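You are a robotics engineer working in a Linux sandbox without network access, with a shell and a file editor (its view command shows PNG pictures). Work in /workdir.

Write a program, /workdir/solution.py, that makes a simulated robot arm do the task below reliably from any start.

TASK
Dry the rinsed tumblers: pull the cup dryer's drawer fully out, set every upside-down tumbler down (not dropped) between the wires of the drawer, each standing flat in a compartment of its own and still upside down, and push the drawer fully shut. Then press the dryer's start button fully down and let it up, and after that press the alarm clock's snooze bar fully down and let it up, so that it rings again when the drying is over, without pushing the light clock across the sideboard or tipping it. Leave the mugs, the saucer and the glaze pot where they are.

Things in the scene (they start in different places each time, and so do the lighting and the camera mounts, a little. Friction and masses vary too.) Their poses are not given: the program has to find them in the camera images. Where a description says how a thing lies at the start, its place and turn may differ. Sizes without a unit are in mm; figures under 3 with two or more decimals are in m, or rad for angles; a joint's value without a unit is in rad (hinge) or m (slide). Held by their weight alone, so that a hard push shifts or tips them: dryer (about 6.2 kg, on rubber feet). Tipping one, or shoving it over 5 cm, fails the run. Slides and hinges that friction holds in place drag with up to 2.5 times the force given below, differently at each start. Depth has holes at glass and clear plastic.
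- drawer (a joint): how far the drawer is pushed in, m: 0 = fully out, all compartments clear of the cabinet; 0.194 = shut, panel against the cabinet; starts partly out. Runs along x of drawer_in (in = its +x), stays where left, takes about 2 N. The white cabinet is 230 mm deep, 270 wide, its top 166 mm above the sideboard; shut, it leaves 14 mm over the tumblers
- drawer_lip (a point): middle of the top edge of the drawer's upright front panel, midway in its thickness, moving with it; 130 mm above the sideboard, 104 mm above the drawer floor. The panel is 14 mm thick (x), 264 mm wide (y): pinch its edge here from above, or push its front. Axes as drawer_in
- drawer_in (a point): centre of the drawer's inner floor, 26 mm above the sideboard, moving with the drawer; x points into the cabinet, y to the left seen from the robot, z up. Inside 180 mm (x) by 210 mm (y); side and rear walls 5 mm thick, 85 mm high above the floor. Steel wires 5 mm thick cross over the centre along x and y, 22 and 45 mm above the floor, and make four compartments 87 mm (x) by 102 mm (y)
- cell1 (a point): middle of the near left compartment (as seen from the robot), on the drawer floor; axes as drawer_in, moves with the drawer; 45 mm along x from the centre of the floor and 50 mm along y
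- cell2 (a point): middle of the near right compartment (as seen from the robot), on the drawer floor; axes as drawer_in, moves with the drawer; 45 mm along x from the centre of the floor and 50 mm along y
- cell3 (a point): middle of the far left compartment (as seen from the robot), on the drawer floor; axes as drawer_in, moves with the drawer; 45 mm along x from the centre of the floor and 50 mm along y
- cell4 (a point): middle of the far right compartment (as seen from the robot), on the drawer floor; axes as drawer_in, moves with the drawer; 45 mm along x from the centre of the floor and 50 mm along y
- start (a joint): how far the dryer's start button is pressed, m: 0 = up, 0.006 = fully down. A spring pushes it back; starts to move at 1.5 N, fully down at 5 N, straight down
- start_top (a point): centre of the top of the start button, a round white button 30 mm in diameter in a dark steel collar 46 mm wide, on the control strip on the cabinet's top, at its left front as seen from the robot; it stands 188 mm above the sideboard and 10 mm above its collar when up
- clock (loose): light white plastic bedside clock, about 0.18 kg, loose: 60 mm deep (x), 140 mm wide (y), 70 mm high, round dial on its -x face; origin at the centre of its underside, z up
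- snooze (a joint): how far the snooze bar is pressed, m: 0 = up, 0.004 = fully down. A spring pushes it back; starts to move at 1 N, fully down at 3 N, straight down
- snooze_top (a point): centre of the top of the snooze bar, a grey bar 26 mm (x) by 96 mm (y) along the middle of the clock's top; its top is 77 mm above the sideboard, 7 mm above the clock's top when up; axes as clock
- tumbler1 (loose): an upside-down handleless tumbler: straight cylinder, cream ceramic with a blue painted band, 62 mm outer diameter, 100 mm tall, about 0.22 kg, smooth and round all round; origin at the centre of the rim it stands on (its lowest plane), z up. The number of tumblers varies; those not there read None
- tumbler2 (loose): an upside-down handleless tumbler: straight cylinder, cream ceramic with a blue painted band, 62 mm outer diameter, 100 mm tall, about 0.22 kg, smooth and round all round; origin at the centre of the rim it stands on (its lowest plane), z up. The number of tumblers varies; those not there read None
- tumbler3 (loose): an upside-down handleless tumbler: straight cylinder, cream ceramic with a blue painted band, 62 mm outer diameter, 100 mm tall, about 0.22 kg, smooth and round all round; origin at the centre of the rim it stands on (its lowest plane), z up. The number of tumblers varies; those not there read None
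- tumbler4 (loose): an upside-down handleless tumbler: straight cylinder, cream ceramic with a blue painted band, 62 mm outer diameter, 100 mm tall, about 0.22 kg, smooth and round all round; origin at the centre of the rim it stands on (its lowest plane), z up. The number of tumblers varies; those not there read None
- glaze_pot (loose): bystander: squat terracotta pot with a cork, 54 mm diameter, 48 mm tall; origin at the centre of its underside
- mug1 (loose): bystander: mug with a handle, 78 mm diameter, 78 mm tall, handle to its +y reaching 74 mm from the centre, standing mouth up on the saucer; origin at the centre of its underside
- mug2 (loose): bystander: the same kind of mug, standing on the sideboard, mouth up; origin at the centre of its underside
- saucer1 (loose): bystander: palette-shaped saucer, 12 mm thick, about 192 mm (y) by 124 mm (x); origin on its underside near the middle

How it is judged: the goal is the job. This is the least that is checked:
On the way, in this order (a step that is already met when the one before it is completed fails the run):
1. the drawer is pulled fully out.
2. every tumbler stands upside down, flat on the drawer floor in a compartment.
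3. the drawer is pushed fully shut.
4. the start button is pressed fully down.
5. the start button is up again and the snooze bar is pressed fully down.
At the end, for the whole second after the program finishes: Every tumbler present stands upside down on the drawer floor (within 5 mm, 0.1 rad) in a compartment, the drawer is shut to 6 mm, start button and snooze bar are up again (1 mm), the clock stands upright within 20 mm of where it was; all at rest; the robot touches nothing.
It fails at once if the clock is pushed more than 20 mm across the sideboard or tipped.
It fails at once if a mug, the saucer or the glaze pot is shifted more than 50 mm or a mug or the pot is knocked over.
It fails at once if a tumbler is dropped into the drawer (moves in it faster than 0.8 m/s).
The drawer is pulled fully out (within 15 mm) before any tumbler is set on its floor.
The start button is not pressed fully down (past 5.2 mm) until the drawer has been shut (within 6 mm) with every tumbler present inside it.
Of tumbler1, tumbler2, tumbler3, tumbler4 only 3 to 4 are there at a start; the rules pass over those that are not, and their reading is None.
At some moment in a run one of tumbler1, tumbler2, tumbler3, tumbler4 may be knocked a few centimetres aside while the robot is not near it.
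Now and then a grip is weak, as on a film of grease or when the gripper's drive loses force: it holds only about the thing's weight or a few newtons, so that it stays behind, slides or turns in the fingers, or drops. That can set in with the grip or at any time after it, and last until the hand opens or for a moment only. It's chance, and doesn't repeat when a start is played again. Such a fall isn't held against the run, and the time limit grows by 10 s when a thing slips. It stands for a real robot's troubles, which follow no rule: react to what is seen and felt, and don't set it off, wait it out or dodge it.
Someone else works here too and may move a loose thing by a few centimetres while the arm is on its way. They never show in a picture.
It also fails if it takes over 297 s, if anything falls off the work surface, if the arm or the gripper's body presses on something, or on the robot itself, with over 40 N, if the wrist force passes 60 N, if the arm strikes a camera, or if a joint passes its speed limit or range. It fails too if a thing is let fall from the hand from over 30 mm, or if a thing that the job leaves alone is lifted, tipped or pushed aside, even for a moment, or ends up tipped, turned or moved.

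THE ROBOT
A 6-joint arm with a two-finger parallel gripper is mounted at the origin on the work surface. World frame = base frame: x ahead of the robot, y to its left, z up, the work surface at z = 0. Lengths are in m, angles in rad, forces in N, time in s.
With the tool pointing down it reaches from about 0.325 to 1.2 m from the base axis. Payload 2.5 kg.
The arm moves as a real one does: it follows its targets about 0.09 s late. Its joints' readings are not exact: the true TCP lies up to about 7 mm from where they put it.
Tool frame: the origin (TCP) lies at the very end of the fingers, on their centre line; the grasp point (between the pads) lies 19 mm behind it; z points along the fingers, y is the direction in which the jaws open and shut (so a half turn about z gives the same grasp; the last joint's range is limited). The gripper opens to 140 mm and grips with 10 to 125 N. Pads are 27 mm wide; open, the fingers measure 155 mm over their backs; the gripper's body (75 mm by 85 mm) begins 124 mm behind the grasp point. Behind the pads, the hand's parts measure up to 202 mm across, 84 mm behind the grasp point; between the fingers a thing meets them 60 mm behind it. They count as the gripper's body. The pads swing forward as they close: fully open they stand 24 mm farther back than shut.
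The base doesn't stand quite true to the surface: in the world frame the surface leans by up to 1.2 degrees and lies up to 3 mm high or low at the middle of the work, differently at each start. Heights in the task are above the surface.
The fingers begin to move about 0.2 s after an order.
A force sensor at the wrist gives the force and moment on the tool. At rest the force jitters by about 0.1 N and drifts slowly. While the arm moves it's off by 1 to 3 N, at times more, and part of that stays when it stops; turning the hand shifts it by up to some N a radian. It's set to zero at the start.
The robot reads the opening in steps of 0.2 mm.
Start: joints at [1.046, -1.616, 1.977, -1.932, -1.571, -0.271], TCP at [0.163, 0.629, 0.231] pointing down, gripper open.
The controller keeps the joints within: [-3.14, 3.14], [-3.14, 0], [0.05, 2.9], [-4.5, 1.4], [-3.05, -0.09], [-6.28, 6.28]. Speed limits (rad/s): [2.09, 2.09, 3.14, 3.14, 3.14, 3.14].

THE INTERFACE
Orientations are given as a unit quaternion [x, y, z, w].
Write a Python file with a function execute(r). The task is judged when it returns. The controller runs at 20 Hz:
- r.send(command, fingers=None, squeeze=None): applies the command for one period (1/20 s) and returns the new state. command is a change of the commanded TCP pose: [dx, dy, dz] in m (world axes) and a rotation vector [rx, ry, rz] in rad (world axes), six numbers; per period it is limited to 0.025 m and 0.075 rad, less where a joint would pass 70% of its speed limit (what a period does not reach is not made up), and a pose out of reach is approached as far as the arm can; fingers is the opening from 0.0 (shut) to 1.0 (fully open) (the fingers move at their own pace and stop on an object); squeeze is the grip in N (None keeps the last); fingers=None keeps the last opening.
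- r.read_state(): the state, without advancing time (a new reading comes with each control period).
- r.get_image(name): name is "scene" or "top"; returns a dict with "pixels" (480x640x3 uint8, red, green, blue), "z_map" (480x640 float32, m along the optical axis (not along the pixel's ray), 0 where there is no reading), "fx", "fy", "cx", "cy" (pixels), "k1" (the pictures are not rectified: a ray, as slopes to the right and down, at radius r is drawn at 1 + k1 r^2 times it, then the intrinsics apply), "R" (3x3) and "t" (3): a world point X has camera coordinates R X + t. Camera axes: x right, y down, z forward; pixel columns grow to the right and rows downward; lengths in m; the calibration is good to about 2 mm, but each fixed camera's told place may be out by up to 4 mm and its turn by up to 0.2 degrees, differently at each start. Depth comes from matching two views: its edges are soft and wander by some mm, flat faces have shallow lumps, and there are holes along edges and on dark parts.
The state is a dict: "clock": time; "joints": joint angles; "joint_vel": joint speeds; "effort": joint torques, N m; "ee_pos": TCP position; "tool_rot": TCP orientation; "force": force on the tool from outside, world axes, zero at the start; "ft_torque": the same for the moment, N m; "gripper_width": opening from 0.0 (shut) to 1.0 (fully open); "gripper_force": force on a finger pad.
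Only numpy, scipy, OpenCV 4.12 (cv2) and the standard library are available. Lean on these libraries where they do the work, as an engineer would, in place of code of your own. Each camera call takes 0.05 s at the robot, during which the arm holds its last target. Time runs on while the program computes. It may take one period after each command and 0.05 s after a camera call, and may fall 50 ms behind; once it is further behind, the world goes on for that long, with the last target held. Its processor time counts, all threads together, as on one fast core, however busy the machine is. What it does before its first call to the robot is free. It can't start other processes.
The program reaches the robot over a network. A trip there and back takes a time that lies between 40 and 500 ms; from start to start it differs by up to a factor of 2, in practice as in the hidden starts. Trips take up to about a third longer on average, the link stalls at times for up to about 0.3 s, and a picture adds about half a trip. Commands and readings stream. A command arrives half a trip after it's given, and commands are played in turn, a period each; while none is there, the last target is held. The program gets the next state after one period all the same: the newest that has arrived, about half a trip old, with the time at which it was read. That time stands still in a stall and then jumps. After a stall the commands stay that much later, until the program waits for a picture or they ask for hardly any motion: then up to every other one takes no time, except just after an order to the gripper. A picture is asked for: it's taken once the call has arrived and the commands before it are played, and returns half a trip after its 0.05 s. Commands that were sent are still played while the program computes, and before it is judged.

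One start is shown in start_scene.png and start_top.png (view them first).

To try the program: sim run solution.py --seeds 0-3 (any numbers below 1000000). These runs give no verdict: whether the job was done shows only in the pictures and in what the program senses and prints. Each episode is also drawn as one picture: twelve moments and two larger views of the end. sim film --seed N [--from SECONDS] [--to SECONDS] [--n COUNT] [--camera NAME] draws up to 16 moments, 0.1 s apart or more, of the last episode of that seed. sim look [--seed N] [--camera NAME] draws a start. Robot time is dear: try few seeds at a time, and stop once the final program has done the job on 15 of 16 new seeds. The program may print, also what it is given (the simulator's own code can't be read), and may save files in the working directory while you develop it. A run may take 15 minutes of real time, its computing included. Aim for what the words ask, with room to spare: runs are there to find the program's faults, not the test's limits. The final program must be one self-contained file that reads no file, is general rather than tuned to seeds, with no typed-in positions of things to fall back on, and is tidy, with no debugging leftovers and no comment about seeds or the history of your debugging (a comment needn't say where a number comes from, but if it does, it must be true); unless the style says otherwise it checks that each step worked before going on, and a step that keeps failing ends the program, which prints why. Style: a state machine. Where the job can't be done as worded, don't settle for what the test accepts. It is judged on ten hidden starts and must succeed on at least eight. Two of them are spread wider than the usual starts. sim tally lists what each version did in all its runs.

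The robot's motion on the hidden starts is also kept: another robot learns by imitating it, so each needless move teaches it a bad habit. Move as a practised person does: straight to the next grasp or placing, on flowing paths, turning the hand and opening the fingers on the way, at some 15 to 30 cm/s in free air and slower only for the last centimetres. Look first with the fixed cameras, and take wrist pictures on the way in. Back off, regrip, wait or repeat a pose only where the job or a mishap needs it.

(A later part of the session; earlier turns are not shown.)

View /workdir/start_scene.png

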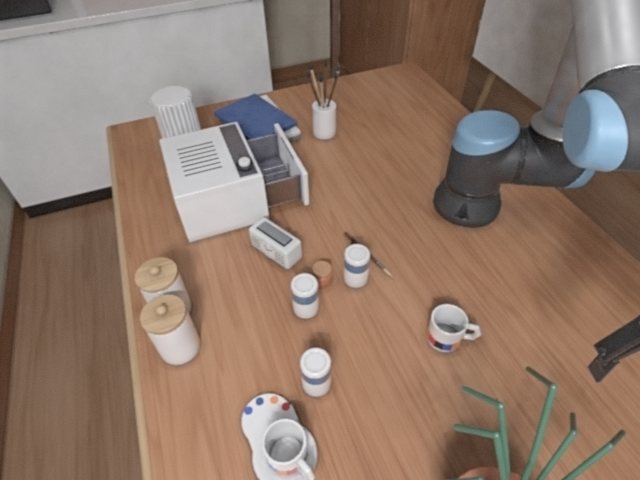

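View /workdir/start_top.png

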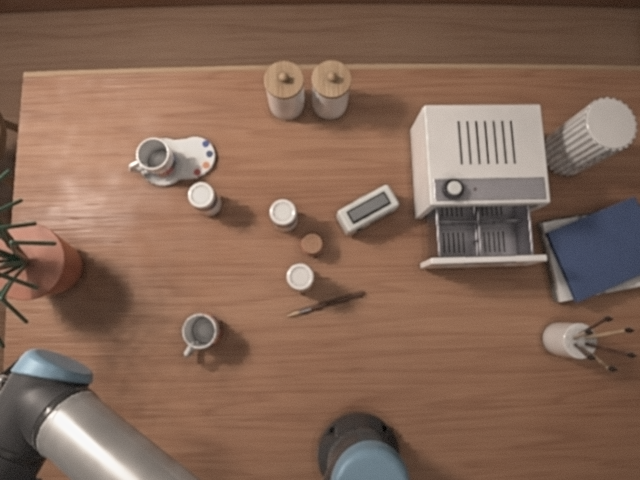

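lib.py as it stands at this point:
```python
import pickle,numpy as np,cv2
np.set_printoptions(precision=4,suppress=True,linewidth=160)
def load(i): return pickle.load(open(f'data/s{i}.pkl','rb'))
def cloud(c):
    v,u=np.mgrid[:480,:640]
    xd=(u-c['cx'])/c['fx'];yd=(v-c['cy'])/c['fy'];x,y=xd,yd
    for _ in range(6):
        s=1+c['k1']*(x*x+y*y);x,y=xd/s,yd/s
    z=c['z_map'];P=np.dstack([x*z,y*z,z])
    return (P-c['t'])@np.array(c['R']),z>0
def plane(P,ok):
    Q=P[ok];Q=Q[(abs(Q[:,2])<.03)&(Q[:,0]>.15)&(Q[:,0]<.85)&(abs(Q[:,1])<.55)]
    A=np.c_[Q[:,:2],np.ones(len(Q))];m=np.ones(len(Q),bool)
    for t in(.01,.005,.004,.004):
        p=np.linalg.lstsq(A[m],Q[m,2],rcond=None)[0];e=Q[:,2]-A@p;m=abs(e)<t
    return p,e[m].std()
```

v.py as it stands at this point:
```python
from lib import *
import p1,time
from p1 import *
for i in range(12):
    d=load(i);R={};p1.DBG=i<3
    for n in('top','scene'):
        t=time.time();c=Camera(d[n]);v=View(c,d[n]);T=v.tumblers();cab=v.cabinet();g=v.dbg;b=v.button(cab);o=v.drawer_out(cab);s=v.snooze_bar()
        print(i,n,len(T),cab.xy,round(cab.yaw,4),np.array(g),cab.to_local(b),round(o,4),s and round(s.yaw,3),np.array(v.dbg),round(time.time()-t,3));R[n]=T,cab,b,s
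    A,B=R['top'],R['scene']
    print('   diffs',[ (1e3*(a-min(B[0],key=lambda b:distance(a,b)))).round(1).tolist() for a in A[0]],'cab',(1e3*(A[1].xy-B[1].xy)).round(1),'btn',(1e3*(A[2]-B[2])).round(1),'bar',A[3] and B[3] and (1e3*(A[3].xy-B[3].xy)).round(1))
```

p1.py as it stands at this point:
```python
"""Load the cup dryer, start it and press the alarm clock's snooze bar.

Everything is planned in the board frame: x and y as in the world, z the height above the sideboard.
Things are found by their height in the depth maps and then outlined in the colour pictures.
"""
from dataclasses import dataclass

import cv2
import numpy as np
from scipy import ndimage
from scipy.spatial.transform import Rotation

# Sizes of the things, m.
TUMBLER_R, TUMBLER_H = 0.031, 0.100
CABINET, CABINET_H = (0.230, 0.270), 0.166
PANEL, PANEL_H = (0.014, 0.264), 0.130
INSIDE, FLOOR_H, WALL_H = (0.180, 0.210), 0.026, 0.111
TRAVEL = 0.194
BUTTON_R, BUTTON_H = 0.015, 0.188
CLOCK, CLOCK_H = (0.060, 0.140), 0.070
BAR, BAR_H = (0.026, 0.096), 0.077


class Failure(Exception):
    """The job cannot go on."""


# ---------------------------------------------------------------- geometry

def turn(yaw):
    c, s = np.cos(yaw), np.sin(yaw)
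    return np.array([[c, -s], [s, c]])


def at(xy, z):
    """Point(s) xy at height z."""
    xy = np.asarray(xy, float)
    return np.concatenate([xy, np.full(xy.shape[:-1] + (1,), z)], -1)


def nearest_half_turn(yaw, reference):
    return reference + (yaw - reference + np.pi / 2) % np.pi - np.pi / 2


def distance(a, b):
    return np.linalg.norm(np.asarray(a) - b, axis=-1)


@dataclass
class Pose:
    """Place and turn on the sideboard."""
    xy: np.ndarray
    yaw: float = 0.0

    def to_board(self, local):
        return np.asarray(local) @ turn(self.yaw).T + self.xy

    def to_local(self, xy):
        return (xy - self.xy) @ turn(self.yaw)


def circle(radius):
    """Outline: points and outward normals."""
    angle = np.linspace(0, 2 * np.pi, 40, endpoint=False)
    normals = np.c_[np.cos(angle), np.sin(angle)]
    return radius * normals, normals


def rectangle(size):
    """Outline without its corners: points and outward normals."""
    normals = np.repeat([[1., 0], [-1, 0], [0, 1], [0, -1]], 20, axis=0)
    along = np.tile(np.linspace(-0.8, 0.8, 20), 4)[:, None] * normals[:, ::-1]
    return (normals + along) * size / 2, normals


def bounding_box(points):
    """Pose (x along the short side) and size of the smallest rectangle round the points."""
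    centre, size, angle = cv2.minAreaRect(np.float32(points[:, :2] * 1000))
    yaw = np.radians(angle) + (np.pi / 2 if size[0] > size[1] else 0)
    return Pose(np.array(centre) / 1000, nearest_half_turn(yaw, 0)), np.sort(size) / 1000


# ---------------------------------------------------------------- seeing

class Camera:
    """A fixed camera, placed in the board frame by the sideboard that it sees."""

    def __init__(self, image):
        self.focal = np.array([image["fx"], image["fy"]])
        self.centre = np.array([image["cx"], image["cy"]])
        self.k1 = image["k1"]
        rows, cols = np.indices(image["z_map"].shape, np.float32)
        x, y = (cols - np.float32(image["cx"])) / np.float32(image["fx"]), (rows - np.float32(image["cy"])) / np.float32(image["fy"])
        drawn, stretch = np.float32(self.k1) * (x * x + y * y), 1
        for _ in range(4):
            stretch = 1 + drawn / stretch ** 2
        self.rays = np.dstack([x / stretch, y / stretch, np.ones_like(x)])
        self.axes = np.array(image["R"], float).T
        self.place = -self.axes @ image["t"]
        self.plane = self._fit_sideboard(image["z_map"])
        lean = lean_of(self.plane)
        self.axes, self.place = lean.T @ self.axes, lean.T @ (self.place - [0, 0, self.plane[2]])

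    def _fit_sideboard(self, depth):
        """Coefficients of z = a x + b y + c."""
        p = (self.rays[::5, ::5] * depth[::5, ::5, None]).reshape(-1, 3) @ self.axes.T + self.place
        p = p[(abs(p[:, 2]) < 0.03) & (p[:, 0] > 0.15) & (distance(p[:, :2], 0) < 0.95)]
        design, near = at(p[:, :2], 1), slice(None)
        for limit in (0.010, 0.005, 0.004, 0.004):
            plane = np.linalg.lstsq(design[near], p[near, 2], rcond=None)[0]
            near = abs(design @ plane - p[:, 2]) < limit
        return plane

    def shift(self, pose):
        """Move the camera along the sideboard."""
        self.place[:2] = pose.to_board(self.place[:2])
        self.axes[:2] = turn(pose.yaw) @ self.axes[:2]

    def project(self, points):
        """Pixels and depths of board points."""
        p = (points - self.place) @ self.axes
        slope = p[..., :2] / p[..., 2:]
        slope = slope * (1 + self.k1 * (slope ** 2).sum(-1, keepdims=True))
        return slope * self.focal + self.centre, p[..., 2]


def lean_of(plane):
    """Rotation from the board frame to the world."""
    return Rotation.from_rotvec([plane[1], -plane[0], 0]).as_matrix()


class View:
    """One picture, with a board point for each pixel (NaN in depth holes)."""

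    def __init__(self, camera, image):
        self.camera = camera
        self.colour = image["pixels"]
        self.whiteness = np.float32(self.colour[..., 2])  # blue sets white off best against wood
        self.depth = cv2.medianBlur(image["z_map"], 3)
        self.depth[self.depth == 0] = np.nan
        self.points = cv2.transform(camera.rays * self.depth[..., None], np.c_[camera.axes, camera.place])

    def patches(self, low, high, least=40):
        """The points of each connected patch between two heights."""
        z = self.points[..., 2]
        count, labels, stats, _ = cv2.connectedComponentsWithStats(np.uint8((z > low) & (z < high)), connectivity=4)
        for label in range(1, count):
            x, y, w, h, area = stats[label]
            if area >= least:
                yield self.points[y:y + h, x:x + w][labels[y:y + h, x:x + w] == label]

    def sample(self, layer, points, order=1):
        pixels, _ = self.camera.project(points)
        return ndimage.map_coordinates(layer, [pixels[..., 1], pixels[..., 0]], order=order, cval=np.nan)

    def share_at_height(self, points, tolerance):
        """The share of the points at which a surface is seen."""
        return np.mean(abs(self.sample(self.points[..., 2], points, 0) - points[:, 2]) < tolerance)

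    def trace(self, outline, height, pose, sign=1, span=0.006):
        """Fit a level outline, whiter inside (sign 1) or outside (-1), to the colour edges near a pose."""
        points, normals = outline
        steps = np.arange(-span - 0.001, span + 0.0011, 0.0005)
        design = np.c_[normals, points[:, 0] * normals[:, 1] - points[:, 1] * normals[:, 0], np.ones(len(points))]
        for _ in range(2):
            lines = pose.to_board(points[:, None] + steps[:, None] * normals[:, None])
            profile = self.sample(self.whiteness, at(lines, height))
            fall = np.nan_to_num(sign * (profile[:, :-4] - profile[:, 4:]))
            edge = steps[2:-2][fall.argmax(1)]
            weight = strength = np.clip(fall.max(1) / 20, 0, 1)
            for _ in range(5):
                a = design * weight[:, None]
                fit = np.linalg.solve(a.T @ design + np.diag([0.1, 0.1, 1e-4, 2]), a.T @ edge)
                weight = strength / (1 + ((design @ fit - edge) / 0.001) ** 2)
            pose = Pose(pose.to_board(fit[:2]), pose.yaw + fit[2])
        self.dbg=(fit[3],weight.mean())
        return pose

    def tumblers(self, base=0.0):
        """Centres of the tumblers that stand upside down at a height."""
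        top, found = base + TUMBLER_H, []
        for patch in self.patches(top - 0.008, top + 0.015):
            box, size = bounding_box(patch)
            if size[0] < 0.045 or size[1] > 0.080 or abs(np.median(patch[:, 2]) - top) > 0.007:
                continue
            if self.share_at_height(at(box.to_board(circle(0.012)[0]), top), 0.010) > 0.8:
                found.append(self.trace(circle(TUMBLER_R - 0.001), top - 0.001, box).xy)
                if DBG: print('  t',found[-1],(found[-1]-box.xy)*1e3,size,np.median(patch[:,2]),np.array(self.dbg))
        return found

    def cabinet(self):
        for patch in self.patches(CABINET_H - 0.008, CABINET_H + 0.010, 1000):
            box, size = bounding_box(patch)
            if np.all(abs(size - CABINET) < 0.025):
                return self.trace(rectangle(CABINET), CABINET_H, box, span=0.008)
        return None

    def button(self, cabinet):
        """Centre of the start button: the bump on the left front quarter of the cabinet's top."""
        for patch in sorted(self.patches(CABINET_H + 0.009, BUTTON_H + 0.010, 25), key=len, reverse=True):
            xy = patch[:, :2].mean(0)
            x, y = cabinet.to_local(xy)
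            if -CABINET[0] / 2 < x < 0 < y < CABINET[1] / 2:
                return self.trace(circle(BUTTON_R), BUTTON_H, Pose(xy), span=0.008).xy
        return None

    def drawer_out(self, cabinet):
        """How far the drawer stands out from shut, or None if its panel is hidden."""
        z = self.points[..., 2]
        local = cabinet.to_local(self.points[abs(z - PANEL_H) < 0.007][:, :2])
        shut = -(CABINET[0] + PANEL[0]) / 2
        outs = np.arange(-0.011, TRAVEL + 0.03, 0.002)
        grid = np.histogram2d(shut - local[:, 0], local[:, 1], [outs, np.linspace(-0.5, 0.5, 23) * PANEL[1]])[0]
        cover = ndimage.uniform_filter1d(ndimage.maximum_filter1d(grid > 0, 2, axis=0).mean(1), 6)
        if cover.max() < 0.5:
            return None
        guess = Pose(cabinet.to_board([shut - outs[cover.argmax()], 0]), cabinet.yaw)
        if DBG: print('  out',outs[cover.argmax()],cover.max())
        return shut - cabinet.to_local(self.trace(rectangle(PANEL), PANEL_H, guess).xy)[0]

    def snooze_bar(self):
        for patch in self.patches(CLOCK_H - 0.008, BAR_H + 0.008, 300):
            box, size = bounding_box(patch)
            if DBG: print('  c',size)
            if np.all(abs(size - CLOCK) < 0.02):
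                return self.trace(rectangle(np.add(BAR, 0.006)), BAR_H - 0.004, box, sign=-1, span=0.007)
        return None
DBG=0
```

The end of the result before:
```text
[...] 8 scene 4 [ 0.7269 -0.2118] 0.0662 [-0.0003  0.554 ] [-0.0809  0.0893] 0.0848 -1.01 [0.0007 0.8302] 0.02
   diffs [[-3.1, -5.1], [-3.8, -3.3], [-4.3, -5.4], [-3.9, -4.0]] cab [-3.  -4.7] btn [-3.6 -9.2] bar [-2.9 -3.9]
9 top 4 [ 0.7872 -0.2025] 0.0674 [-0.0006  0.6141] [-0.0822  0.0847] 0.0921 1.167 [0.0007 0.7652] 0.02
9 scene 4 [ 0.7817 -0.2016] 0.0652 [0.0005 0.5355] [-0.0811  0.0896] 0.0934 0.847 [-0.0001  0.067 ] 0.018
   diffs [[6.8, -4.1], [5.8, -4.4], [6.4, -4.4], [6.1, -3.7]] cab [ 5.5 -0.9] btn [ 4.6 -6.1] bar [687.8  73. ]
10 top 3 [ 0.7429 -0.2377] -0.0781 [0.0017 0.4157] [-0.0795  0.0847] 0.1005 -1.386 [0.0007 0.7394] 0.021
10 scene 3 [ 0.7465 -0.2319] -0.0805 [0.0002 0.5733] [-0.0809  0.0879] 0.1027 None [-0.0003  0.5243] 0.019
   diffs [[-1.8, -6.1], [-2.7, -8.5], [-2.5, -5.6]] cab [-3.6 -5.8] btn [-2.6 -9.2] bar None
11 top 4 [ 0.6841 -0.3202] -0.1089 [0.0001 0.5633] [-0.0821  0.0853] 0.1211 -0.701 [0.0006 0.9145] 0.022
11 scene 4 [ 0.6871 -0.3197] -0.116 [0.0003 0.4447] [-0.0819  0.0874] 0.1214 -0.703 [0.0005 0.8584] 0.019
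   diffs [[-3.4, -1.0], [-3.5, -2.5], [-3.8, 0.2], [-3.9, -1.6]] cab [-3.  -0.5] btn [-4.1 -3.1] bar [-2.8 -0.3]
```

```bash
cd /workdir; cat > p2.py <<'E'


# ---------------------------------------------------------------- moving

PERIOD = 0.05
STROKE = 0.140
FREE_SPEED, ACCELERATION, TURN_SPEED = 0.30, 0.8, 1.2


def pointing_down(yaw):
    """Tool pointing down with its jaws along the direction yaw."""
    return Rotation.from_euler("xz", [np.pi, yaw + np.pi / 2])


@dataclass
class Leg:
    """A straight stretch of a path; its corner with the next one is rounded over the length blend."""
    end: np.ndarray
    speed: float = FREE_SPEED
    blend: float = 0.0
    rot: Rotation = None
    opening: float = None


class Arm:
    """Streams smooth paths, given in the board frame, to the robot."""

    def __init__(self, robot, plane):
        self.robot = robot
        self.state = robot.read_state()
        self.lean = lean_of(plane)
        self.origin = np.array([0, 0, plane[2]])
        self.pos = self.measured
        self.rot = Rotation.from_matrix(self.lean.T) * Rotation.from_quat(self.state["tool_rot"])
        self.order = {}

    @property
    def measured(self):
        return (self.state["ee_pos"] - self.origin) @ self.lean

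    @property
    def force(self):
        return self.state["force"] @ self.lean

    @property
    def opening(self):
        return self.state["gripper_width"] * STROKE

    @property
    def yaw(self):
        jaws = self.rot.apply([0, 1, 0])
        return np.arctan2(jaws[1], jaws[0])

    def correct(self, error):
        """Take note that the hand really is at pos + error."""
        self.origin = self.origin - self.lean @ error
        self.pos = self.pos + error

    def set_fingers(self, opening, squeeze=None):
        self.order = {"fingers": opening / STROKE, "squeeze": squeeze}

    def step(self, pos, rot):
        command = np.r_[self.lean @ (pos - self.pos), self.lean @ (rot * self.rot.inv()).as_rotvec()]
        self.state = self.robot.send(command, **self.order)
        self.pos, self.rot, self.order = pos, rot, {}

    def wait(self, seconds, until=lambda: False):
        for _ in range(round(seconds / PERIOD)):
            self.step(self.pos, self.rot)
            if until():
                return True
        return False

    def move(self, *legs, until=lambda: False):
        """Follow the legs in one flowing motion; True if until() cut it short."""
        begun = 0
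        for pos, rot, index in self._trajectory(legs):
            for leg in legs[begun:index + 1]:
                if leg.opening is not None:
                    self.set_fingers(leg.opening)
            begun = index + 1
            self.step(pos, rot)
            if until():
                return True
        return False

    def _trajectory(self, legs):
        """Position, orientation and leg number for each control period."""
        corners = np.array([self.pos] + [leg.end for leg in legs])
        lengths = np.maximum(distance(corners[1:], corners[:-1]), 1e-4)
        marks = np.r_[0, np.cumsum(lengths)]
        headings = np.diff(corners, axis=0) / lengths[:, None]
        s = np.linspace(0, marks[-1], max(50, int(marks[-1] / 0.001)))
        path = np.column_stack([np.interp(s, marks, axis) for axis in corners.T])
        blends = np.zeros(len(marks))
        for i in range(1, len(legs)):
            blends[i] = b = max(min(legs[i - 1].blend, lengths[i - 1], lengths[i]), 1e-9)
            path += np.outer(np.clip(b - abs(s - marks[i]), 0, None) ** 2 / (4 * b), headings[i] - headings[i - 1])

        rots, last = Rotation.from_quat(np.tile(self.rot.as_quat(), (len(s), 1))), self.rot
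        for i, leg in enumerate(legs):
            if leg.rot is not None:
                share = np.clip((s - marks[i]) / lengths[i], 0, 1)
                rots = Rotation.from_rotvec(np.outer(share ** 2 * (3 - 2 * share), (leg.rot * last.inv()).as_rotvec())) * rots
                last = leg.rot

        index = np.clip(np.searchsorted(marks, s) - 1, 0, len(legs) - 1)
        ds = np.maximum(distance(path[1:], path[:-1]), 1e-7)
        bend = np.r_[0, distance(np.diff(np.diff(path, axis=0) / ds[:, None], axis=0), 0) / ds[1:], 0]
        twist = np.r_[(rots[1:] * rots[:-1].inv()).magnitude() / ds, 0]
        speed = np.minimum.reduce([np.array([leg.speed for leg in legs])[index],
                                   np.sqrt(ACCELERATION / (bend + 1e-9)), TURN_SPEED / (twist + 1e-9)])
        speed[[0, -1]] = 0
        gain = 2 * ACCELERATION * np.r_[0, np.cumsum(ds)]
        square = np.minimum.accumulate(speed ** 2 - gain) + gain
        square = np.minimum.accumulate((square + gain)[::-1])[::-1] - gain
        speed = np.sqrt(np.maximum(square, 1e-12))
        times = np.r_[0, np.cumsum(2 * ds / (speed[1:] + speed[:-1]))]
        ticks = np.linspace(0, times[-1], int(times[-1] / PERIOD) + 2)[1:]
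        positions = np.column_stack([np.interp(ticks, times, axis) for axis in path.T])
        return zip(positions, Slerp(times, rots)(ticks), index[np.searchsorted(times, ticks)])
E
sed -i 's/import Rotation$/import Rotation, Slerp/' p1.py
cat > log.py <<'E'


_execute=execute
def execute(r):
    import pickle,traceback
    L={'st':[],'im':[]}
    class P:
        def send(s,c,fingers=None,squeeze=None):
            st=r.send(c,fingers=fingers,squeeze=squeeze);L['st'].append((np.array(c),fingers,squeeze,st));return st
        def read_state(s): return r.read_state()
        def get_image(s,n):
            im=r.get_image(n);L['im'].append((n,len(L['st']),r.read_state(),im));return im
    try:_execute(P())
    except Exception: print(traceback.format_exc())
    finally:
        h=int(abs(L['im'][0][3]['t'][0])*1e7)%100000
        pickle.dump(L,open(f'data/run{h}.pkl','wb'));print('log',h)
E
cat > x.py <<'E'

def execute(r):
    ims={n:r.get_image(n) for n in('top','scene')}
    cams={n:Camera(i) for n,i in ims.items()}
    v=View(cams['top'],ims['top']);T=v.tumblers();cab=v.cabinet();btn=v.button(cab);out=v.drawer_out(cab);bar=v.snooze_bar()
    a=Arm(r,(cams['top'].plane+cams['scene'].plane)/2)
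    def pics(): r.get_image('top');r.get_image('scene')
    def feel(d,dist,f,sp=0.012):
        a.wait(.4);f0=a.force;d=np.array(d)
        hit=a.move(Leg(a.pos+d*dist,sp),until=lambda:(f0-a.force)@d>f);print(a.state['clock'],hit,a.pos,a.measured,a.force-f0);a.wait(.5)
    lip=lambda o:cab.to_board([-.122-o,0]);ax=at(turn(cab.yaw)[:,0],0)
    a.move(Leg(at([.38,.25],.24),blend=.2),Leg(at(lip(out),.22),blend=.05,rot=pointing_down(cab.yaw),opening=.05),Leg(at(lip(out),.108),.15));pics()
    a.set_fingers(0,20);a.wait(1)
    a.move(Leg(at(lip(TRAVEL-.012),.108),.15));feel(-ax,.025,9);pics()
    a.set_fingers(.045);a.wait(.6)
    dr=Pose(cab.to_board([-.115-TRAVEL+.09,0]),cab.yaw);R=pointing_down(cab.yaw+np.pi/2)
    for t,c in zip(T[:2],[(.046,-.048),(.046,.048)]):
        a.move(Leg(at(a.pos[:2],.22),blend=.05),Leg(at(t,.2),blend=.05,rot=R,opening=.1),Leg(at(t,.13)));pics()
        a.move(Leg(at(t,.06),.15));a.set_fingers(0,20);a.wait(1)
        c=dr.to_board(c)
        a.move(Leg(at(t,.25),blend=.06),Leg(at(c,.25),blend=.03),Leg(at(c,.2)));pics()
        a.move(Leg(at(c,.094),.1));feel([0,0,-1],.02,3)
        a.set_fingers(.076);a.wait(.7);pics()
    p=lip(TRAVEL+.04)
    a.move(Leg(at(a.pos[:2],.18),blend=.03),Leg(at(p,.18),blend=.03,opening=0),Leg(at(p,.105),blend=.01),Leg(at(lip(.0205+.012),.105),.12));feel(ax,.025,9);pics()
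    a.move(Leg(at(lip(.04),.23),blend=.02),Leg(at(btn,.23),blend=.02),Leg(at(btn,.2)));feel([0,0,-1],.03,8)
    a.move(Leg(at(btn,.24),blend=.03),Leg(at(bar.xy,.24),blend=.05),Leg(at(bar.xy,.11)));pics()
    a.move(Leg(at(bar.xy,.088)));feel([0,0,-1],.03,6)
    a.move(Leg(at(bar.xy,.15)))
E
cat p1.py p2.py x.py log.py > dev.py; time sim run dev.py --seeds 0; ls pics
```

```text
seed 0: stopped at 40.84 s: the force at the wrist passed 60 N (40.84 s)
  peaks (forces smoothed over 0.04 s; joint_speed as a share of its limit): {'wrist_N': 61.57, 'joint_speed': 0.33}
  printed:
    8.175 True [ 0.44371012 -0.16969236  0.108     ] [ 0.44689524 -0.1703261   0.10820961] [ 17.18326253  -3.47921374 -12.57564714]
    20.6917 True [ 0.57890217 -0.23382768  0.08489212] [ 0.57878607 -0.23374015  0.08735539] [-0.26235938  1.61997271  6.39139676]
    33.3417 True [ 0.59005167 -0.13847733  0.08489212] [ 0.58990606 -0.13838924  0.08734074] [-1.33380719  1.79486008  8.86284245]
    40.6333 True [ 0.62172818 -0.19050837  0.105     ] [ 0.61845946 -0.19007137  0.10493091] [-13.22528273   3.35177468  12.0028922 ]
    log 80341
seed 0 drawn, picture: /workdir/pics/film_13_0.png
1 run
film_13_0.png

real	0m48.484s
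user	0m0.029s
sys	0m0.005s
```

```bash
cd /workdir; cat > tr.py <<'E'
from lib import *
import sys
L=pickle.load(open(f'data/run{sys.argv[1]}.pkl','rb'))
p=L['im'][0][2]['ee_pos'].copy();R=[tuple(map(float,a.split(':'))) for a in sys.argv[2:]]
f=lambda a,k=1,n=1:' '.join(f'{x*k:.{n}f}' for x in a)
for i,(c,fi,sq,s) in enumerate(L['st']):
    p=p+c[:3]
    if any(r[0]<=s['clock']<=r[1] and i%(r[2] if len(r)>2 else 1)==0 for r in R): print(f"{s['clock']:.2f} c",f(p,1e3),'| m',f(s['ee_pos'],1e3),'| F',f(s['force']),'| T',f(s['ft_torque'],1,3),f"| w {s['gripper_width']*140:.1f} g {s['gripper_force']:.1f}",'' if fi is None else f'ORDER {fi*140:.0f}')
E
python3 tr.py 80341 4.9:9.2:2 13.3:21.9:2 39.9:41
cat > v.py <<'E'
from lib import *
L=pickle.load(open('data/run80341.pkl','rb'))
I=[x[3]['pixels'][...,::-1] for x in L['im']];print(len(I))
cv2.imwrite('a.png',np.vstack([np.hstack([I[k+j] for k in ks]) for ks in((4,6,8),(12,16,18)) for j in(0,1)]))
E
python3 v.py
```

View /workdir/a.png

```text
5.06 c 552.3 -183.7 109.1 | m 552.3 -183.7 109.1 | F -0.2 0.2 -0.2 | T -0.038 -0.005 0.012 | w 50.0 g 0.0 
5.17 c 552.3 -183.7 109.1 | m 552.3 -183.7 109.1 | F -0.3 -0.2 -0.1 | T -0.051 0.003 0.003 | w 50.0 g 0.0 
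5.28 c 552.3 -183.7 109.1 | m 552.3 -183.7 109.1 | F -0.3 0.1 -0.1 | T -0.048 -0.018 0.002 | w 50.0 g 0.0 
5.38 c 552.3 -183.7 109.1 | m 552.3 -183.7 109.1 | F -0.2 0.3 -0.1 | T -0.051 -0.006 -0.004 | w 38.0 g 0.0 
5.47 c 552.3 -183.7 109.1 | m 552.3 -183.7 109.1 | F 16.7 0.1 1.2 | T -0.102 -4.073 -0.255 | w 13.2 g 11.8 
5.58 c 552.3 -183.7 109.1 | m 552.4 -183.8 109.3 | F 0.6 0.9 1.0 | T 0.181 -0.222 -0.269 | w 13.0 g 21.9 
5.67 c 552.3 -183.7 109.1 | m 552.4 -183.8 109.3 | F 0.7 0.9 1.3 | T 0.185 -0.240 -0.271 | w 13.0 g 21.9 
5.78 c 552.3 -183.7 109.1 | m 552.4 -183.8 109.3 | F 0.6 0.8 1.5 | T 0.185 -0.244 -0.257 | w 13.0 g 21.9 
5.88 c 552.3 -183.7 109.1 | m 552.4 -183.8 109.3 | F 0.5 0.7 1.3 | T 0.180 -0.261 -0.274 | w 13.0 g 21.9 
5.97 c 552.3 -183.7 109.1 | m 552.4 -183.8 109.3 | F 0.5 1.0 1.3 | T 0.181 -0.248 -0.258 | w 13.0 g 21.9 
6.08 c 548.4 -183.3 109.1 | m 552.4 -183.7 109.3 | F 0.5 0.8 1.3 | T 0.210 -0.251 -0.253 | w 13.0 g 21.9 
6.17 c 536.7 -181.9 109.2 | m 552.3 -183.8 109.3 | F 2.7 0.4 -0.5 | T 0.051 -0.912 -0.289 | w 13.0 g 21.7 
6.26 c 521.9 -180.2 109.2 | m 550.1 -183.6 109.3 | F 4.2 -0.0 -1.6 | T -0.052 -1.346 -0.290 | w 13.0 g 21.6 
6.38 c 507.1 -178.4 109.3 | m 539.2 -182.3 109.2 | F 4.6 -0.2 -3.4 | T -0.226 -1.335 -0.293 | w 13.0 g 21.5 
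6.47 c 492.4 -176.7 109.3 | m 525.0 -180.6 109.3 | F 2.8 -0.9 -3.2 | T -0.557 -1.137 -0.281 | w 13.0 g 21.4 
6.58 c 477.6 -175.0 109.4 | m 510.2 -178.9 109.3 | F 2.6 -1.9 -4.2 | T -0.779 -1.099 -0.279 | w 13.0 g 21.4 
6.67 c 463.4 -173.3 109.5 | m 496.6 -177.4 109.4 | F 3.6 -2.4 -4.8 | T -0.941 -1.058 -0.281 | w 13.0 g 21.4 
6.77 c 455.6 -172.4 109.5 | m 481.8 -175.6 109.4 | F 2.9 -3.2 -5.4 | T -1.119 -1.050 -0.290 | w 13.0 g 21.3 
6.88 c 454.6 -172.3 109.5 | m 466.5 -173.9 109.4 | F 1.6 -3.7 -4.1 | T -1.401 -0.694 -0.279 | w 13.0 g 21.4 
6.97 c 454.6 -172.3 109.5 | m 458.0 -172.9 109.5 | F -0.1 -4.3 -3.7 | T -1.635 -0.365 -0.243 | w 13.0 g 21.4 
7.08 c 454.6 -172.3 109.5 | m 454.9 -172.6 109.6 | F 1.2 -4.0 -3.9 | T -1.518 -0.525 -0.262 | w 13.0 g 21.4 
7.17 c 454.6 -172.3 109.5 | m 454.6 -172.6 109.6 | F 1.4 -3.6 -4.0 | T -1.488 -0.595 -0.278 | w 13.0 g 21.4 
7.28 c 454.3 -172.3 109.5 | m 454.7 -172.6 109.6 | F 1.4 -3.6 -3.6 | T -1.448 -0.533 -0.248 | w 13.0 g 21.5 
7.38 c 453.4 -172.2 109.5 | m 454.7 -172.6 109.6 | F 1.6 -3.6 -3.4 | T -1.443 -0.499 -0.270 | w 13.0 g 21.5 
7.47 c 452.2 -172.0 109.5 | m 454.4 -172.5 109.6 | F 1.9 -3.7 -3.8 | T -1.474 -0.632 -0.259 | w 13.0 g 21.5 
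7.56 c 451.0 -171.9 109.5 | m 453.8 -172.5 109.6 | F 2.0 -3.7 -3.6 | T -1.481 -0.656 -0.269 | w 13.0 g 21.5 
7.67 c 449.8 -171.7 109.5 | m 452.6 -172.3 109.6 | F 1.8 -3.7 -4.0 | T -1.499 -0.644 -0.282 | w 13.0 g 21.5 
7.78 c 448.7 -171.6 109.5 | m 451.3 -172.2 109.6 | F 1.8 -3.7 -3.8 | T -1.534 -0.648 -0.287 | w 13.0 g 21.5 
7.87 c 447.5 -171.5 109.5 | m 450.2 -172.1 109.6 | F 1.9 -4.0 -3.6 | T -1.535 -0.629 -0.273 | w 13.0 g 21.5 
7.97 c 446.3 -171.3 109.5 | m 448.9 -171.9 109.6 | F 1.5 -4.2 -3.9 | T -1.550 -0.615 -0.267 | w 13.0 g 21.5 
8.07 c 445.1 -171.2 109.5 | m 447.9 -171.8 109.6 | F 1.7 -3.9 -3.7 | T -1.564 -0.619 -0.265 | w 13.0 g 21.5 
8.18 c 444.0 -171.1 109.5 | m 447.1 -171.7 109.7 | F 18.5 -7.0 -16.2 | T -2.679 -6.314 -0.334 | w 13.0 g 20.9 
8.28 c 444.0 -171.1 109.5 | m 446.4 -171.4 109.8 | F 21.5 -4.1 -17.0 | T -1.651 -7.296 -0.372 | w 13.0 g 21.0 
8.38 c 444.0 -171.1 109.5 | m 445.3 -171.2 109.8 | F 20.6 -3.8 -16.5 | T -1.448 -7.091 -0.366 | w 13.0 g 21.0 
8.47 c 444.0 -171.1 109.5 | m 445.0 -171.1 109.8 | F 21.3 -3.6 -16.4 | T -1.453 -7.322 -0.372 | w 13.0 g 21.0 
8.57 c 444.0 -171.1 109.5 | m 445.0 -171.1 109.8 | F 21.5 -3.7 -16.6 | T -1.427 -7.361 -0.379 | w 13.0 g 21.0 
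8.68 c 444.0 -171.1 109.5 | m 445.0 -171.1 109.8 | F 21.4 -3.6 -16.6 | T -1.465 -7.338 -0.385 | w 13.0 g 21.0 
13.38 c 594.4 262.6 108.7 | m 594.7 262.4 133.9 | F -0.5 -0.4 0.8 | T -0.062 0.021 0.004 | w 100.0 g 0.0 
13.48 c 594.4 262.8 94.7 | m 594.9 262.5 125.1 | F -1.2 0.0 0.8 | T -0.035 0.010 -0.013 | w 100.0 g 0.0 
13.58 c 594.4 263.0 80.7 | m 594.6 262.6 111.6 | F -0.6 -0.4 0.1 | T -0.047 0.003 -0.003 | w 100.0 g 0.0 
13.68 c 594.3 263.1 70.2 | m 594.5 262.8 97.6 | F -0.3 -0.3 0.1 | T -0.066 0.012 0.005 | w 100.0 g 0.0 
13.78 c 594.3 263.2 66.7 | m 594.4 262.9 84.8 | F -0.9 -0.6 0.4 | T -0.047 0.007 -0.008 | w 100.0 g 0.0 
13.88 c 594.3 263.2 66.7 | m 594.2 263.0 73.2 | F -1.2 -0.1 -1.2 | T -0.033 0.021 -0.004 | w 100.0 g 0.0 
13.98 c 594.3 263.2 66.7 | m 594.0 263.1 67.3 | F -1.1 -0.4 -0.3 | T -0.051 0.020 -0.004 | w 100.0 g 0.0 
14.07 c 594.3 263.2 66.7 | m 594.2 263.1 66.6 | F -0.6 -0.2 -0.1 | T -0.041 0.002 -0.006 | w 100.0 g 0.0 
14.18 c 594.3 263.2 66.7 | m 594.3 263.2 66.7 | F -0.8 -0.1 -0.2 | T -0.047 0.021 -0.002 | w 90.1 g 0.0 
14.28 c 594.3 263.2 66.7 | m 594.3 263.2 66.7 | F -0.7 -0.3 -0.1 | T -0.040 0.001 -0.019 | w 65.1 g 0.0 
14.38 c 594.3 263.2 66.7 | m 594.5 263.2 66.9 | F -0.5 -0.0 1.8 | T 0.085 -0.131 0.010 | w 61.1 g 21.1 
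14.48 c 594.3 263.2 66.7 | m 594.5 263.2 66.9 | F -0.4 -0.0 1.5 | T 0.058 -0.121 -0.006 | w 61.1 g 21.1 
14.57 c 594.3 263.2 66.7 | m 594.5 263.2 66.9 | F -0.3 -0.1 1.7 | T 0.052 -0.097 -0.017 | w 61.1 g 21.1 
14.67 c 594.3 263.2 66.7 | m 594.5 263.2 66.9 | F -0.4 -0.2 1.7 | T 0.061 -0.111 -0.005 | w 61.1 g 21.1 
14.78 c 594.3 263.2 66.7 | m 594.5 263.2 66.9 | F -0.5 -0.0 1.6 | T 0.061 -0.133 -0.006 | w 61.1 g 21.1 
14.88 c 594.3 263.1 70.6 | m 594.5 263.2 66.9 | F -0.5 -0.1 1.5 | T 0.056 -0.125 -0.007 | w 61.1 g 21.1 
14.98 c 594.4 263.0 82.4 | m 594.4 263.2 67.0 | F -0.9 -0.3 -2.1 | T -0.055 0.015 -0.006 | w 61.1 g 21.0 
15.08 c 594.4 262.7 101.9 | m 593.9 263.0 69.7 | F -1.3 0.0 -3.1 | T -0.052 0.024 0.007 | w 61.1 g 20.9 
15.18 c 594.5 262.4 129.0 | m 593.8 262.9 78.6 | F -0.8 -0.1 -3.1 | T -0.063 0.011 -0.013 | w 61.1 g 20.9 
15.28 c 594.6 262.0 158.7 | m 593.9 262.7 97.6 | F -0.6 -0.2 -3.4 | T -0.052 0.016 0.010 | w 61.1 g 20.9 
15.38 c 594.6 261.6 188.3 | m 594.1 262.4 123.0 | F -0.8 -1.0 -2.4 | T -0.067 0.006 -0.013 | w 61.1 g 20.9 
15.46 c 594.6 259.5 215.6 | m 594.4 262.1 144.9 | F -0.4 0.2 -1.3 | T -0.057 0.009 -0.018 | w 61.1 g 20.9 
15.57 c 594.4 251.6 234.7 | m 594.7 261.7 179.5 | F -1.0 -1.1 -1.3 | T -0.020 0.001 -0.001 | w 61.1 g 20.9 
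15.68 c 594.1 238.4 247.4 | m 594.9 259.8 209.9 | F 0.2 0.4 -0.7 | T 0.123 -0.017 -0.015 | w 61.1 g 20.9 
15.78 c 593.5 218.8 254.6 | m 594.8 253.1 230.9 | F -0.1 0.9 -0.7 | T 0.127 0.001 -0.015 | w 61.1 g 20.9 
15.88 c 592.6 191.2 255.8 | m 594.4 242.2 243.9 | F -0.4 0.8 -0.9 | T 0.160 0.014 -0.017 | w 61.1 g 20.9 
15.98 c 591.7 161.5 255.5 | m 593.8 222.5 253.1 | F -0.6 1.1 -0.7 | T 0.173 0.018 0.003 | w 61.1 g 20.9 
16.06 c 590.8 131.9 255.1 | m 593.3 203.7 255.5 | F 0.1 0.2 -0.9 | T 0.090 0.007 -0.015 | w 61.1 g 20.9 
16.18 c 589.9 102.3 254.7 | m 592.1 170.0 255.5 | F -0.9 -0.4 -1.5 | T -0.036 0.013 -0.007 | w 61.1 g 20.9 
16.28 c 589.0 72.7 254.3 | m 591.1 137.9 255.1 | F -0.8 -0.8 -2.1 | T -0.061 0.021 -0.005 | w 61.1 g 20.9 
16.38 c 588.1 43.1 253.9 | m 590.2 110.8 254.7 | F -1.1 -1.2 -2.0 | T -0.053 0.006 -0.024 | w 61.1 g 20.9 
16.48 c 587.2 13.5 253.6 | m 589.2 78.7 254.3 | F -0.5 -0.5 -2.3 | T -0.060 0.028 0.005 | w 61.1 g 20.9 
16.58 c 586.3 -16.2 253.2 | m 588.4 50.9 253.9 | F -1.0 -1.1 -2.2 | T -0.208 0.011 -0.000 | w 61.1 g 20.9 
16.68 c 585.4 -45.8 252.8 | m 587.6 26.3 253.6 | F -1.7 0.6 -1.7 | T 0.076 0.025 0.006 | w 61.1 g 20.9 
16.78 c 584.4 -75.4 252.4 | m 586.7 -2.7 253.2 | F -1.1 -0.2 -1.7 | T -0.055 0.006 0.016 | w 61.1 g 20.9 
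16.87 c 583.5 -105.0 252.1 | m 586.0 -27.4 252.9 | F -0.2 -0.7 -1.6 | T -0.059 -0.003 -0.017 | w 61.1 g 20.9 
16.97 c 582.6 -134.6 251.7 | m 585.1 -57.0 252.5 | F -1.1 -0.8 -1.7 | T -0.061 0.015 0.002 | w 61.1 g 20.9 
17.07 c 581.7 -164.3 251.3 | m 584.1 -89.1 252.1 | F -0.3 -0.8 -1.3 | T -0.072 0.027 -0.019 | w 61.1 g 20.9 
17.18 c 580.8 -192.8 250.9 | m 583.2 -118.7 251.7 | F -0.8 -0.1 -1.4 | T -0.067 0.011 -0.013 | w 61.1 g 20.9 
17.28 c 580.2 -214.4 250.2 | m 582.2 -150.7 251.3 | F -1.1 0.0 -1.7 | T -0.073 0.027 0.002 | w 61.1 g 20.9 
17.38 c 579.7 -227.8 244.5 | m 581.3 -179.9 251.0 | F -0.7 -1.8 -2.4 | T -0.237 0.019 -0.005 | w 61.1 g 20.9 
17.46 c 579.5 -235.0 233.2 | m 580.7 -199.1 250.6 | F -0.8 -1.4 -2.2 | T -0.279 0.029 0.007 | w 61.1 g 20.9 
17.57 c 579.4 -236.6 216.0 | m 580.1 -220.8 247.6 | F -1.1 -1.1 -1.4 | T -0.282 0.016 0.000 | w 61.1 g 20.9 
17.68 c 579.4 -236.4 204.3 | m 579.8 -232.0 238.5 | F -1.5 -1.0 -0.5 | T -0.236 0.036 -0.016 | w 61.1 g 20.9 
17.77 c 579.4 -236.4 200.4 | m 579.6 -235.8 226.5 | F -1.1 -1.4 -1.5 | T -0.232 0.012 -0.014 | w 61.1 g 20.9 
18.39 c 579.4 -236.3 196.5 | m 579.3 -236.3 200.2 | F -0.6 -0.6 -1.7 | T -0.071 0.012 -0.010 | w 61.1 g 20.9 
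18.49 c 579.3 -236.2 186.9 | m 579.3 -236.3 200.0 | F -0.6 -0.3 -1.1 | T -0.065 0.035 -0.028 | w 61.1 g 20.9 
18.59 c 579.3 -236.1 177.0 | m 579.5 -236.4 196.4 | F -1.1 -0.2 -0.3 | T -0.054 0.009 -0.002 | w 61.1 g 20.9 
18.69 c 579.3 -235.9 167.1 | m 579.4 -236.2 188.0 | F -0.9 -0.4 -1.7 | T -0.075 0.020 -0.006 | w 61.1 g 20.9 
18.79 c 579.3 -235.8 157.3 | m 579.3 -236.0 178.1 | F -0.5 -0.4 -1.4 | T -0.058 0.025 0.004 | w 61.1 g 20.9 
18.89 c 579.2 -235.7 147.4 | m 579.2 -235.9 168.2 | F -0.3 -0.3 -1.6 | T -0.081 0.008 0.008 | w 61.1 g 20.9 
18.99 c 579.2 -235.6 137.5 | m 579.2 -235.8 158.3 | F -0.8 -0.8 -2.1 | T -0.053 0.007 -0.002 | w 61.1 g 20.9 
19.07 c 579.2 -235.4 127.6 | m 579.1 -235.6 150.1 | F -1.1 -0.7 -2.1 | T -0.072 0.021 -0.003 | w 61.1 g 20.9 
19.17 c 579.2 -235.3 117.8 | m 579.1 -235.5 141.0 | F -0.8 -0.3 -1.5 | T -0.061 0.022 -0.017 | w 61.1 g 20.9 
19.29 c 579.1 -235.2 107.9 | m 579.1 -235.4 128.7 | F -1.3 -0.6 -2.1 | T -0.049 0.036 -0.009 | w 61.1 g 20.9 
19.38 c 579.1 -235.1 98.3 | m 579.1 -235.2 119.6 | F -0.9 -0.3 -1.9 | T -0.044 0.022 -0.001 | w 61.1 g 20.9 
19.48 c 579.1 -235.0 94.4 | m 579.0 -235.1 109.7 | F -1.1 -0.4 -2.0 | T -0.071 0.005 -0.013 | w 61.1 g 20.9 
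19.59 c 579.1 -235.0 94.4 | m 578.9 -234.9 99.6 | F -0.8 -0.0 -2.8 | T -0.036 0.019 0.003 | w 61.1 g 20.9 
19.69 c 579.1 -235.0 94.4 | m 578.7 -234.7 94.7 | F -0.8 -0.5 -2.6 | T -0.061 0.021 -0.006 | w 61.1 g 20.9 
19.78 c 579.1 -235.0 94.4 | m 578.9 -234.8 94.1 | F -0.5 -0.3 -1.6 | T -0.061 0.014 -0.009 | w 61.1 g 20.9 
19.89 c 579.1 -235.0 94.4 | m 579.0 -234.9 94.2 | F -0.8 -0.4 -1.5 | T -0.080 0.028 -0.005 | w 61.1 g 20.9 
19.99 c 579.1 -235.0 93.6 | m 579.0 -234.9 94.2 | F -0.6 -0.3 -1.6 | T -0.076 0.030 0.001 | w 61.1 g 20.9 
20.08 c 579.1 -235.0 92.4 | m 579.0 -234.9 94.2 | F -1.0 -0.4 -1.6 | T -0.083 0.023 -0.006 | w 61.1 g 20.9 
20.18 c 579.1 -235.0 91.2 | m 579.0 -234.9 93.8 | F -0.5 -0.5 -1.2 | T -0.085 0.019 -0.004 | w 61.1 g 20.9 
20.28 c 579.1 -234.9 90.0 | m 579.0 -234.9 92.6 | F -1.0 -0.7 -1.7 | T -0.082 0.013 -0.005 | w 61.1 g 20.9 
20.39 c 579.1 -234.9 88.9 | m 579.0 -234.9 91.3 | F -0.7 -0.6 -1.5 | T -0.085 0.004 -0.005 | w 61.1 g 20.9 
20.48 c 579.1 -234.9 87.7 | m 579.0 -234.9 90.2 | F -0.6 -0.5 -1.9 | T -0.078 0.005 -0.016 | w 61.1 g 20.9 
20.59 c 579.1 -234.9 86.5 | m 579.0 -234.8 89.0 | F -0.2 -0.5 -1.8 | T -0.047 0.026 0.010 | w 61.1 g 20.9 
20.69 c 579.1 -234.9 85.3 | m 579.0 -234.8 87.8 | F -1.0 1.2 4.9 | T 0.375 0.199 -0.005 | w 61.1 g 21.5 
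20.79 c 579.1 -234.9 85.3 | m 579.6 -235.2 87.4 | F -2.5 3.0 17.2 | T 1.097 0.707 -0.023 | w 61.1 g 22.3 
20.89 c 579.1 -234.9 85.3 | m 580.3 -235.6 87.1 | F -2.2 5.1 26.7 | T 1.896 0.577 -0.021 | w 61.1 g 23.0 
20.99 c 579.1 -234.9 85.3 | m 580.5 -235.7 87.1 | F -2.4 5.4 26.3 | T 1.915 0.631 -0.028 | w 61.1 g 23.1 
21.09 c 579.1 -234.9 85.3 | m 580.6 -235.7 87.1 | F -2.2 5.3 26.1 | T 1.891 0.639 -0.028 | w 61.1 g 23.0 
21.19 c 579.1 -234.9 85.3 | m 580.6 -235.7 87.1 | F -2.2 5.2 26.0 | T 1.874 0.641 -0.017 | w 61.1 g 23.0 
21.27 c 579.1 -234.9 85.3 | m 580.6 -235.7 87.1 | F -2.3 5.4 26.0 | T 1.868 0.630 -0.042 | w 61.1 g 23.0 
21.39 c 579.1 -234.9 85.3 | m 580.6 -235.7 87.1 | F -2.3 5.2 26.1 | T 1.880 0.623 -0.011 | w 61.1 g 23.0 
21.49 c 579.1 -234.9 85.3 | m 580.6 -235.7 87.1 | F -2.4 5.4 26.0 | T 1.880 0.623 -0.034 | w 61.1 g 23.0 
21.59 c 579.1 -234.9 85.3 | m 579.7 -235.2 86.1 | F -1.0 -0.3 -0.6 | T -0.041 0.064 -0.007 | w 73.1 g 0.0 
21.69 c 579.1 -234.9 85.3 | m 579.1 -234.9 85.4 | F -0.8 -0.3 -0.0 | T -0.077 0.033 -0.005 | w 76.0 g 0.0 
21.78 c 579.1 -234.9 85.3 | m 579.1 -234.9 85.3 | F -0.5 -0.4 -0.0 | T -0.069 0.017 0.008 | w 76.0 g 0.0 
21.89 c 579.1 -234.9 85.3 | m 579.1 -234.9 85.3 | F -0.8 -0.2 -0.4 | T -0.058 0.017 0.008 | w 76.0 g 0.0 
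39.90 c 613.2 -190.8 105.9 | m 610.4 -190.4 105.9 | F -2.6 0.8 2.0 | T 0.293 0.718 0.011 | w -0.0 g 1.1 
39.96 c 613.7 -190.9 105.9 | m 611.1 -190.5 105.9 | F -3.2 1.0 1.9 | T 0.295 0.731 -0.004 | w -0.0 g 1.1 
40.00 c 614.3 -190.9 105.9 | m 611.5 -190.6 105.9 | F -2.8 0.9 1.9 | T 0.314 0.725 0.001 | w -0.0 g 1.1 
40.06 c 614.9 -191.0 105.9 | m 612.2 -190.6 105.9 | F -3.1 0.9 1.7 | T 0.304 0.724 0.004 | w -0.0 g 1.1 
40.11 c 615.5 -191.1 105.9 | m 612.8 -190.7 105.9 | F -3.1 0.7 2.0 | T 0.312 0.715 -0.005 | w -0.0 g 1.1 
40.15 c 616.1 -191.1 105.9 | m 613.3 -190.8 105.9 | F -3.1 0.8 1.8 | T 0.320 0.708 -0.006 | w -0.0 g 1.1 
40.21 c 616.7 -191.2 105.9 | m 614.0 -190.8 105.9 | F -2.8 0.7 2.1 | T 0.342 0.701 -0.009 | w -0.0 g 1.1 
40.26 c 617.3 -191.3 105.9 | m 614.6 -190.9 105.9 | F -3.0 0.7 2.3 | T 0.318 0.705 0.018 | w -0.0 g 1.1 
40.31 c 617.9 -191.3 105.9 | m 615.2 -191.0 105.9 | F -3.0 0.9 2.0 | T 0.319 0.694 0.013 | w -0.0 g 1.1 
40.36 c 618.4 -191.4 105.9 | m 615.8 -191.0 105.9 | F -2.8 0.9 2.2 | T 0.344 0.693 0.019 | w -0.0 g 1.1 
40.41 c 619.0 -191.5 105.9 | m 616.3 -191.1 105.9 | F -3.2 1.0 2.2 | T 0.346 0.706 0.005 | w -0.0 g 1.1 
40.46 c 619.6 -191.6 105.9 | m 616.9 -191.2 105.9 | F -2.9 1.2 2.4 | T 0.339 0.698 0.003 | w -0.0 g 1.1 
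40.51 c 620.2 -191.6 105.9 | m 617.5 -191.2 105.9 | F -3.0 0.7 2.3 | T 0.351 0.703 0.016 | w -0.0 g 1.1 
40.56 c 620.8 -191.7 105.9 | m 618.1 -191.3 105.9 | F -2.7 0.9 2.3 | T 0.361 0.699 0.002 | w -0.0 g 1.1 
40.61 c 621.4 -191.8 105.9 | m 618.6 -191.4 105.8 | F -10.8 2.4 8.4 | T 0.842 3.331 0.041 | w -0.0 g 5.2 
40.63 c 622.0 -191.8 105.8 | m 618.7 -191.4 105.8 | F -16.0 3.5 13.7 | T 1.203 4.954 0.078 | w 0.0 g 7.7 
40.71 c 622.0 -191.8 105.8 | m 618.9 -191.4 105.8 | F -29.6 5.8 25.2 | T 2.105 9.469 0.155 | w 0.0 g 14.7 
40.74 c 622.0 -191.8 105.8 | m 619.0 -191.5 105.8 | F -35.5 6.9 30.2 | T 2.495 11.451 0.181 | w 0.0 g 17.7 
18
Traceback (most recent call last):
  File "/workdir/v.py", line 4, in <module>
    cv2.imwrite('a.png',np.vstack([np.hstack([I[k+j] for k in ks]) for ks in((4,6,8),(12,16,18)) for j in(0,1)]))
                                              ~^^^^^
IndexError: list index out of range
```

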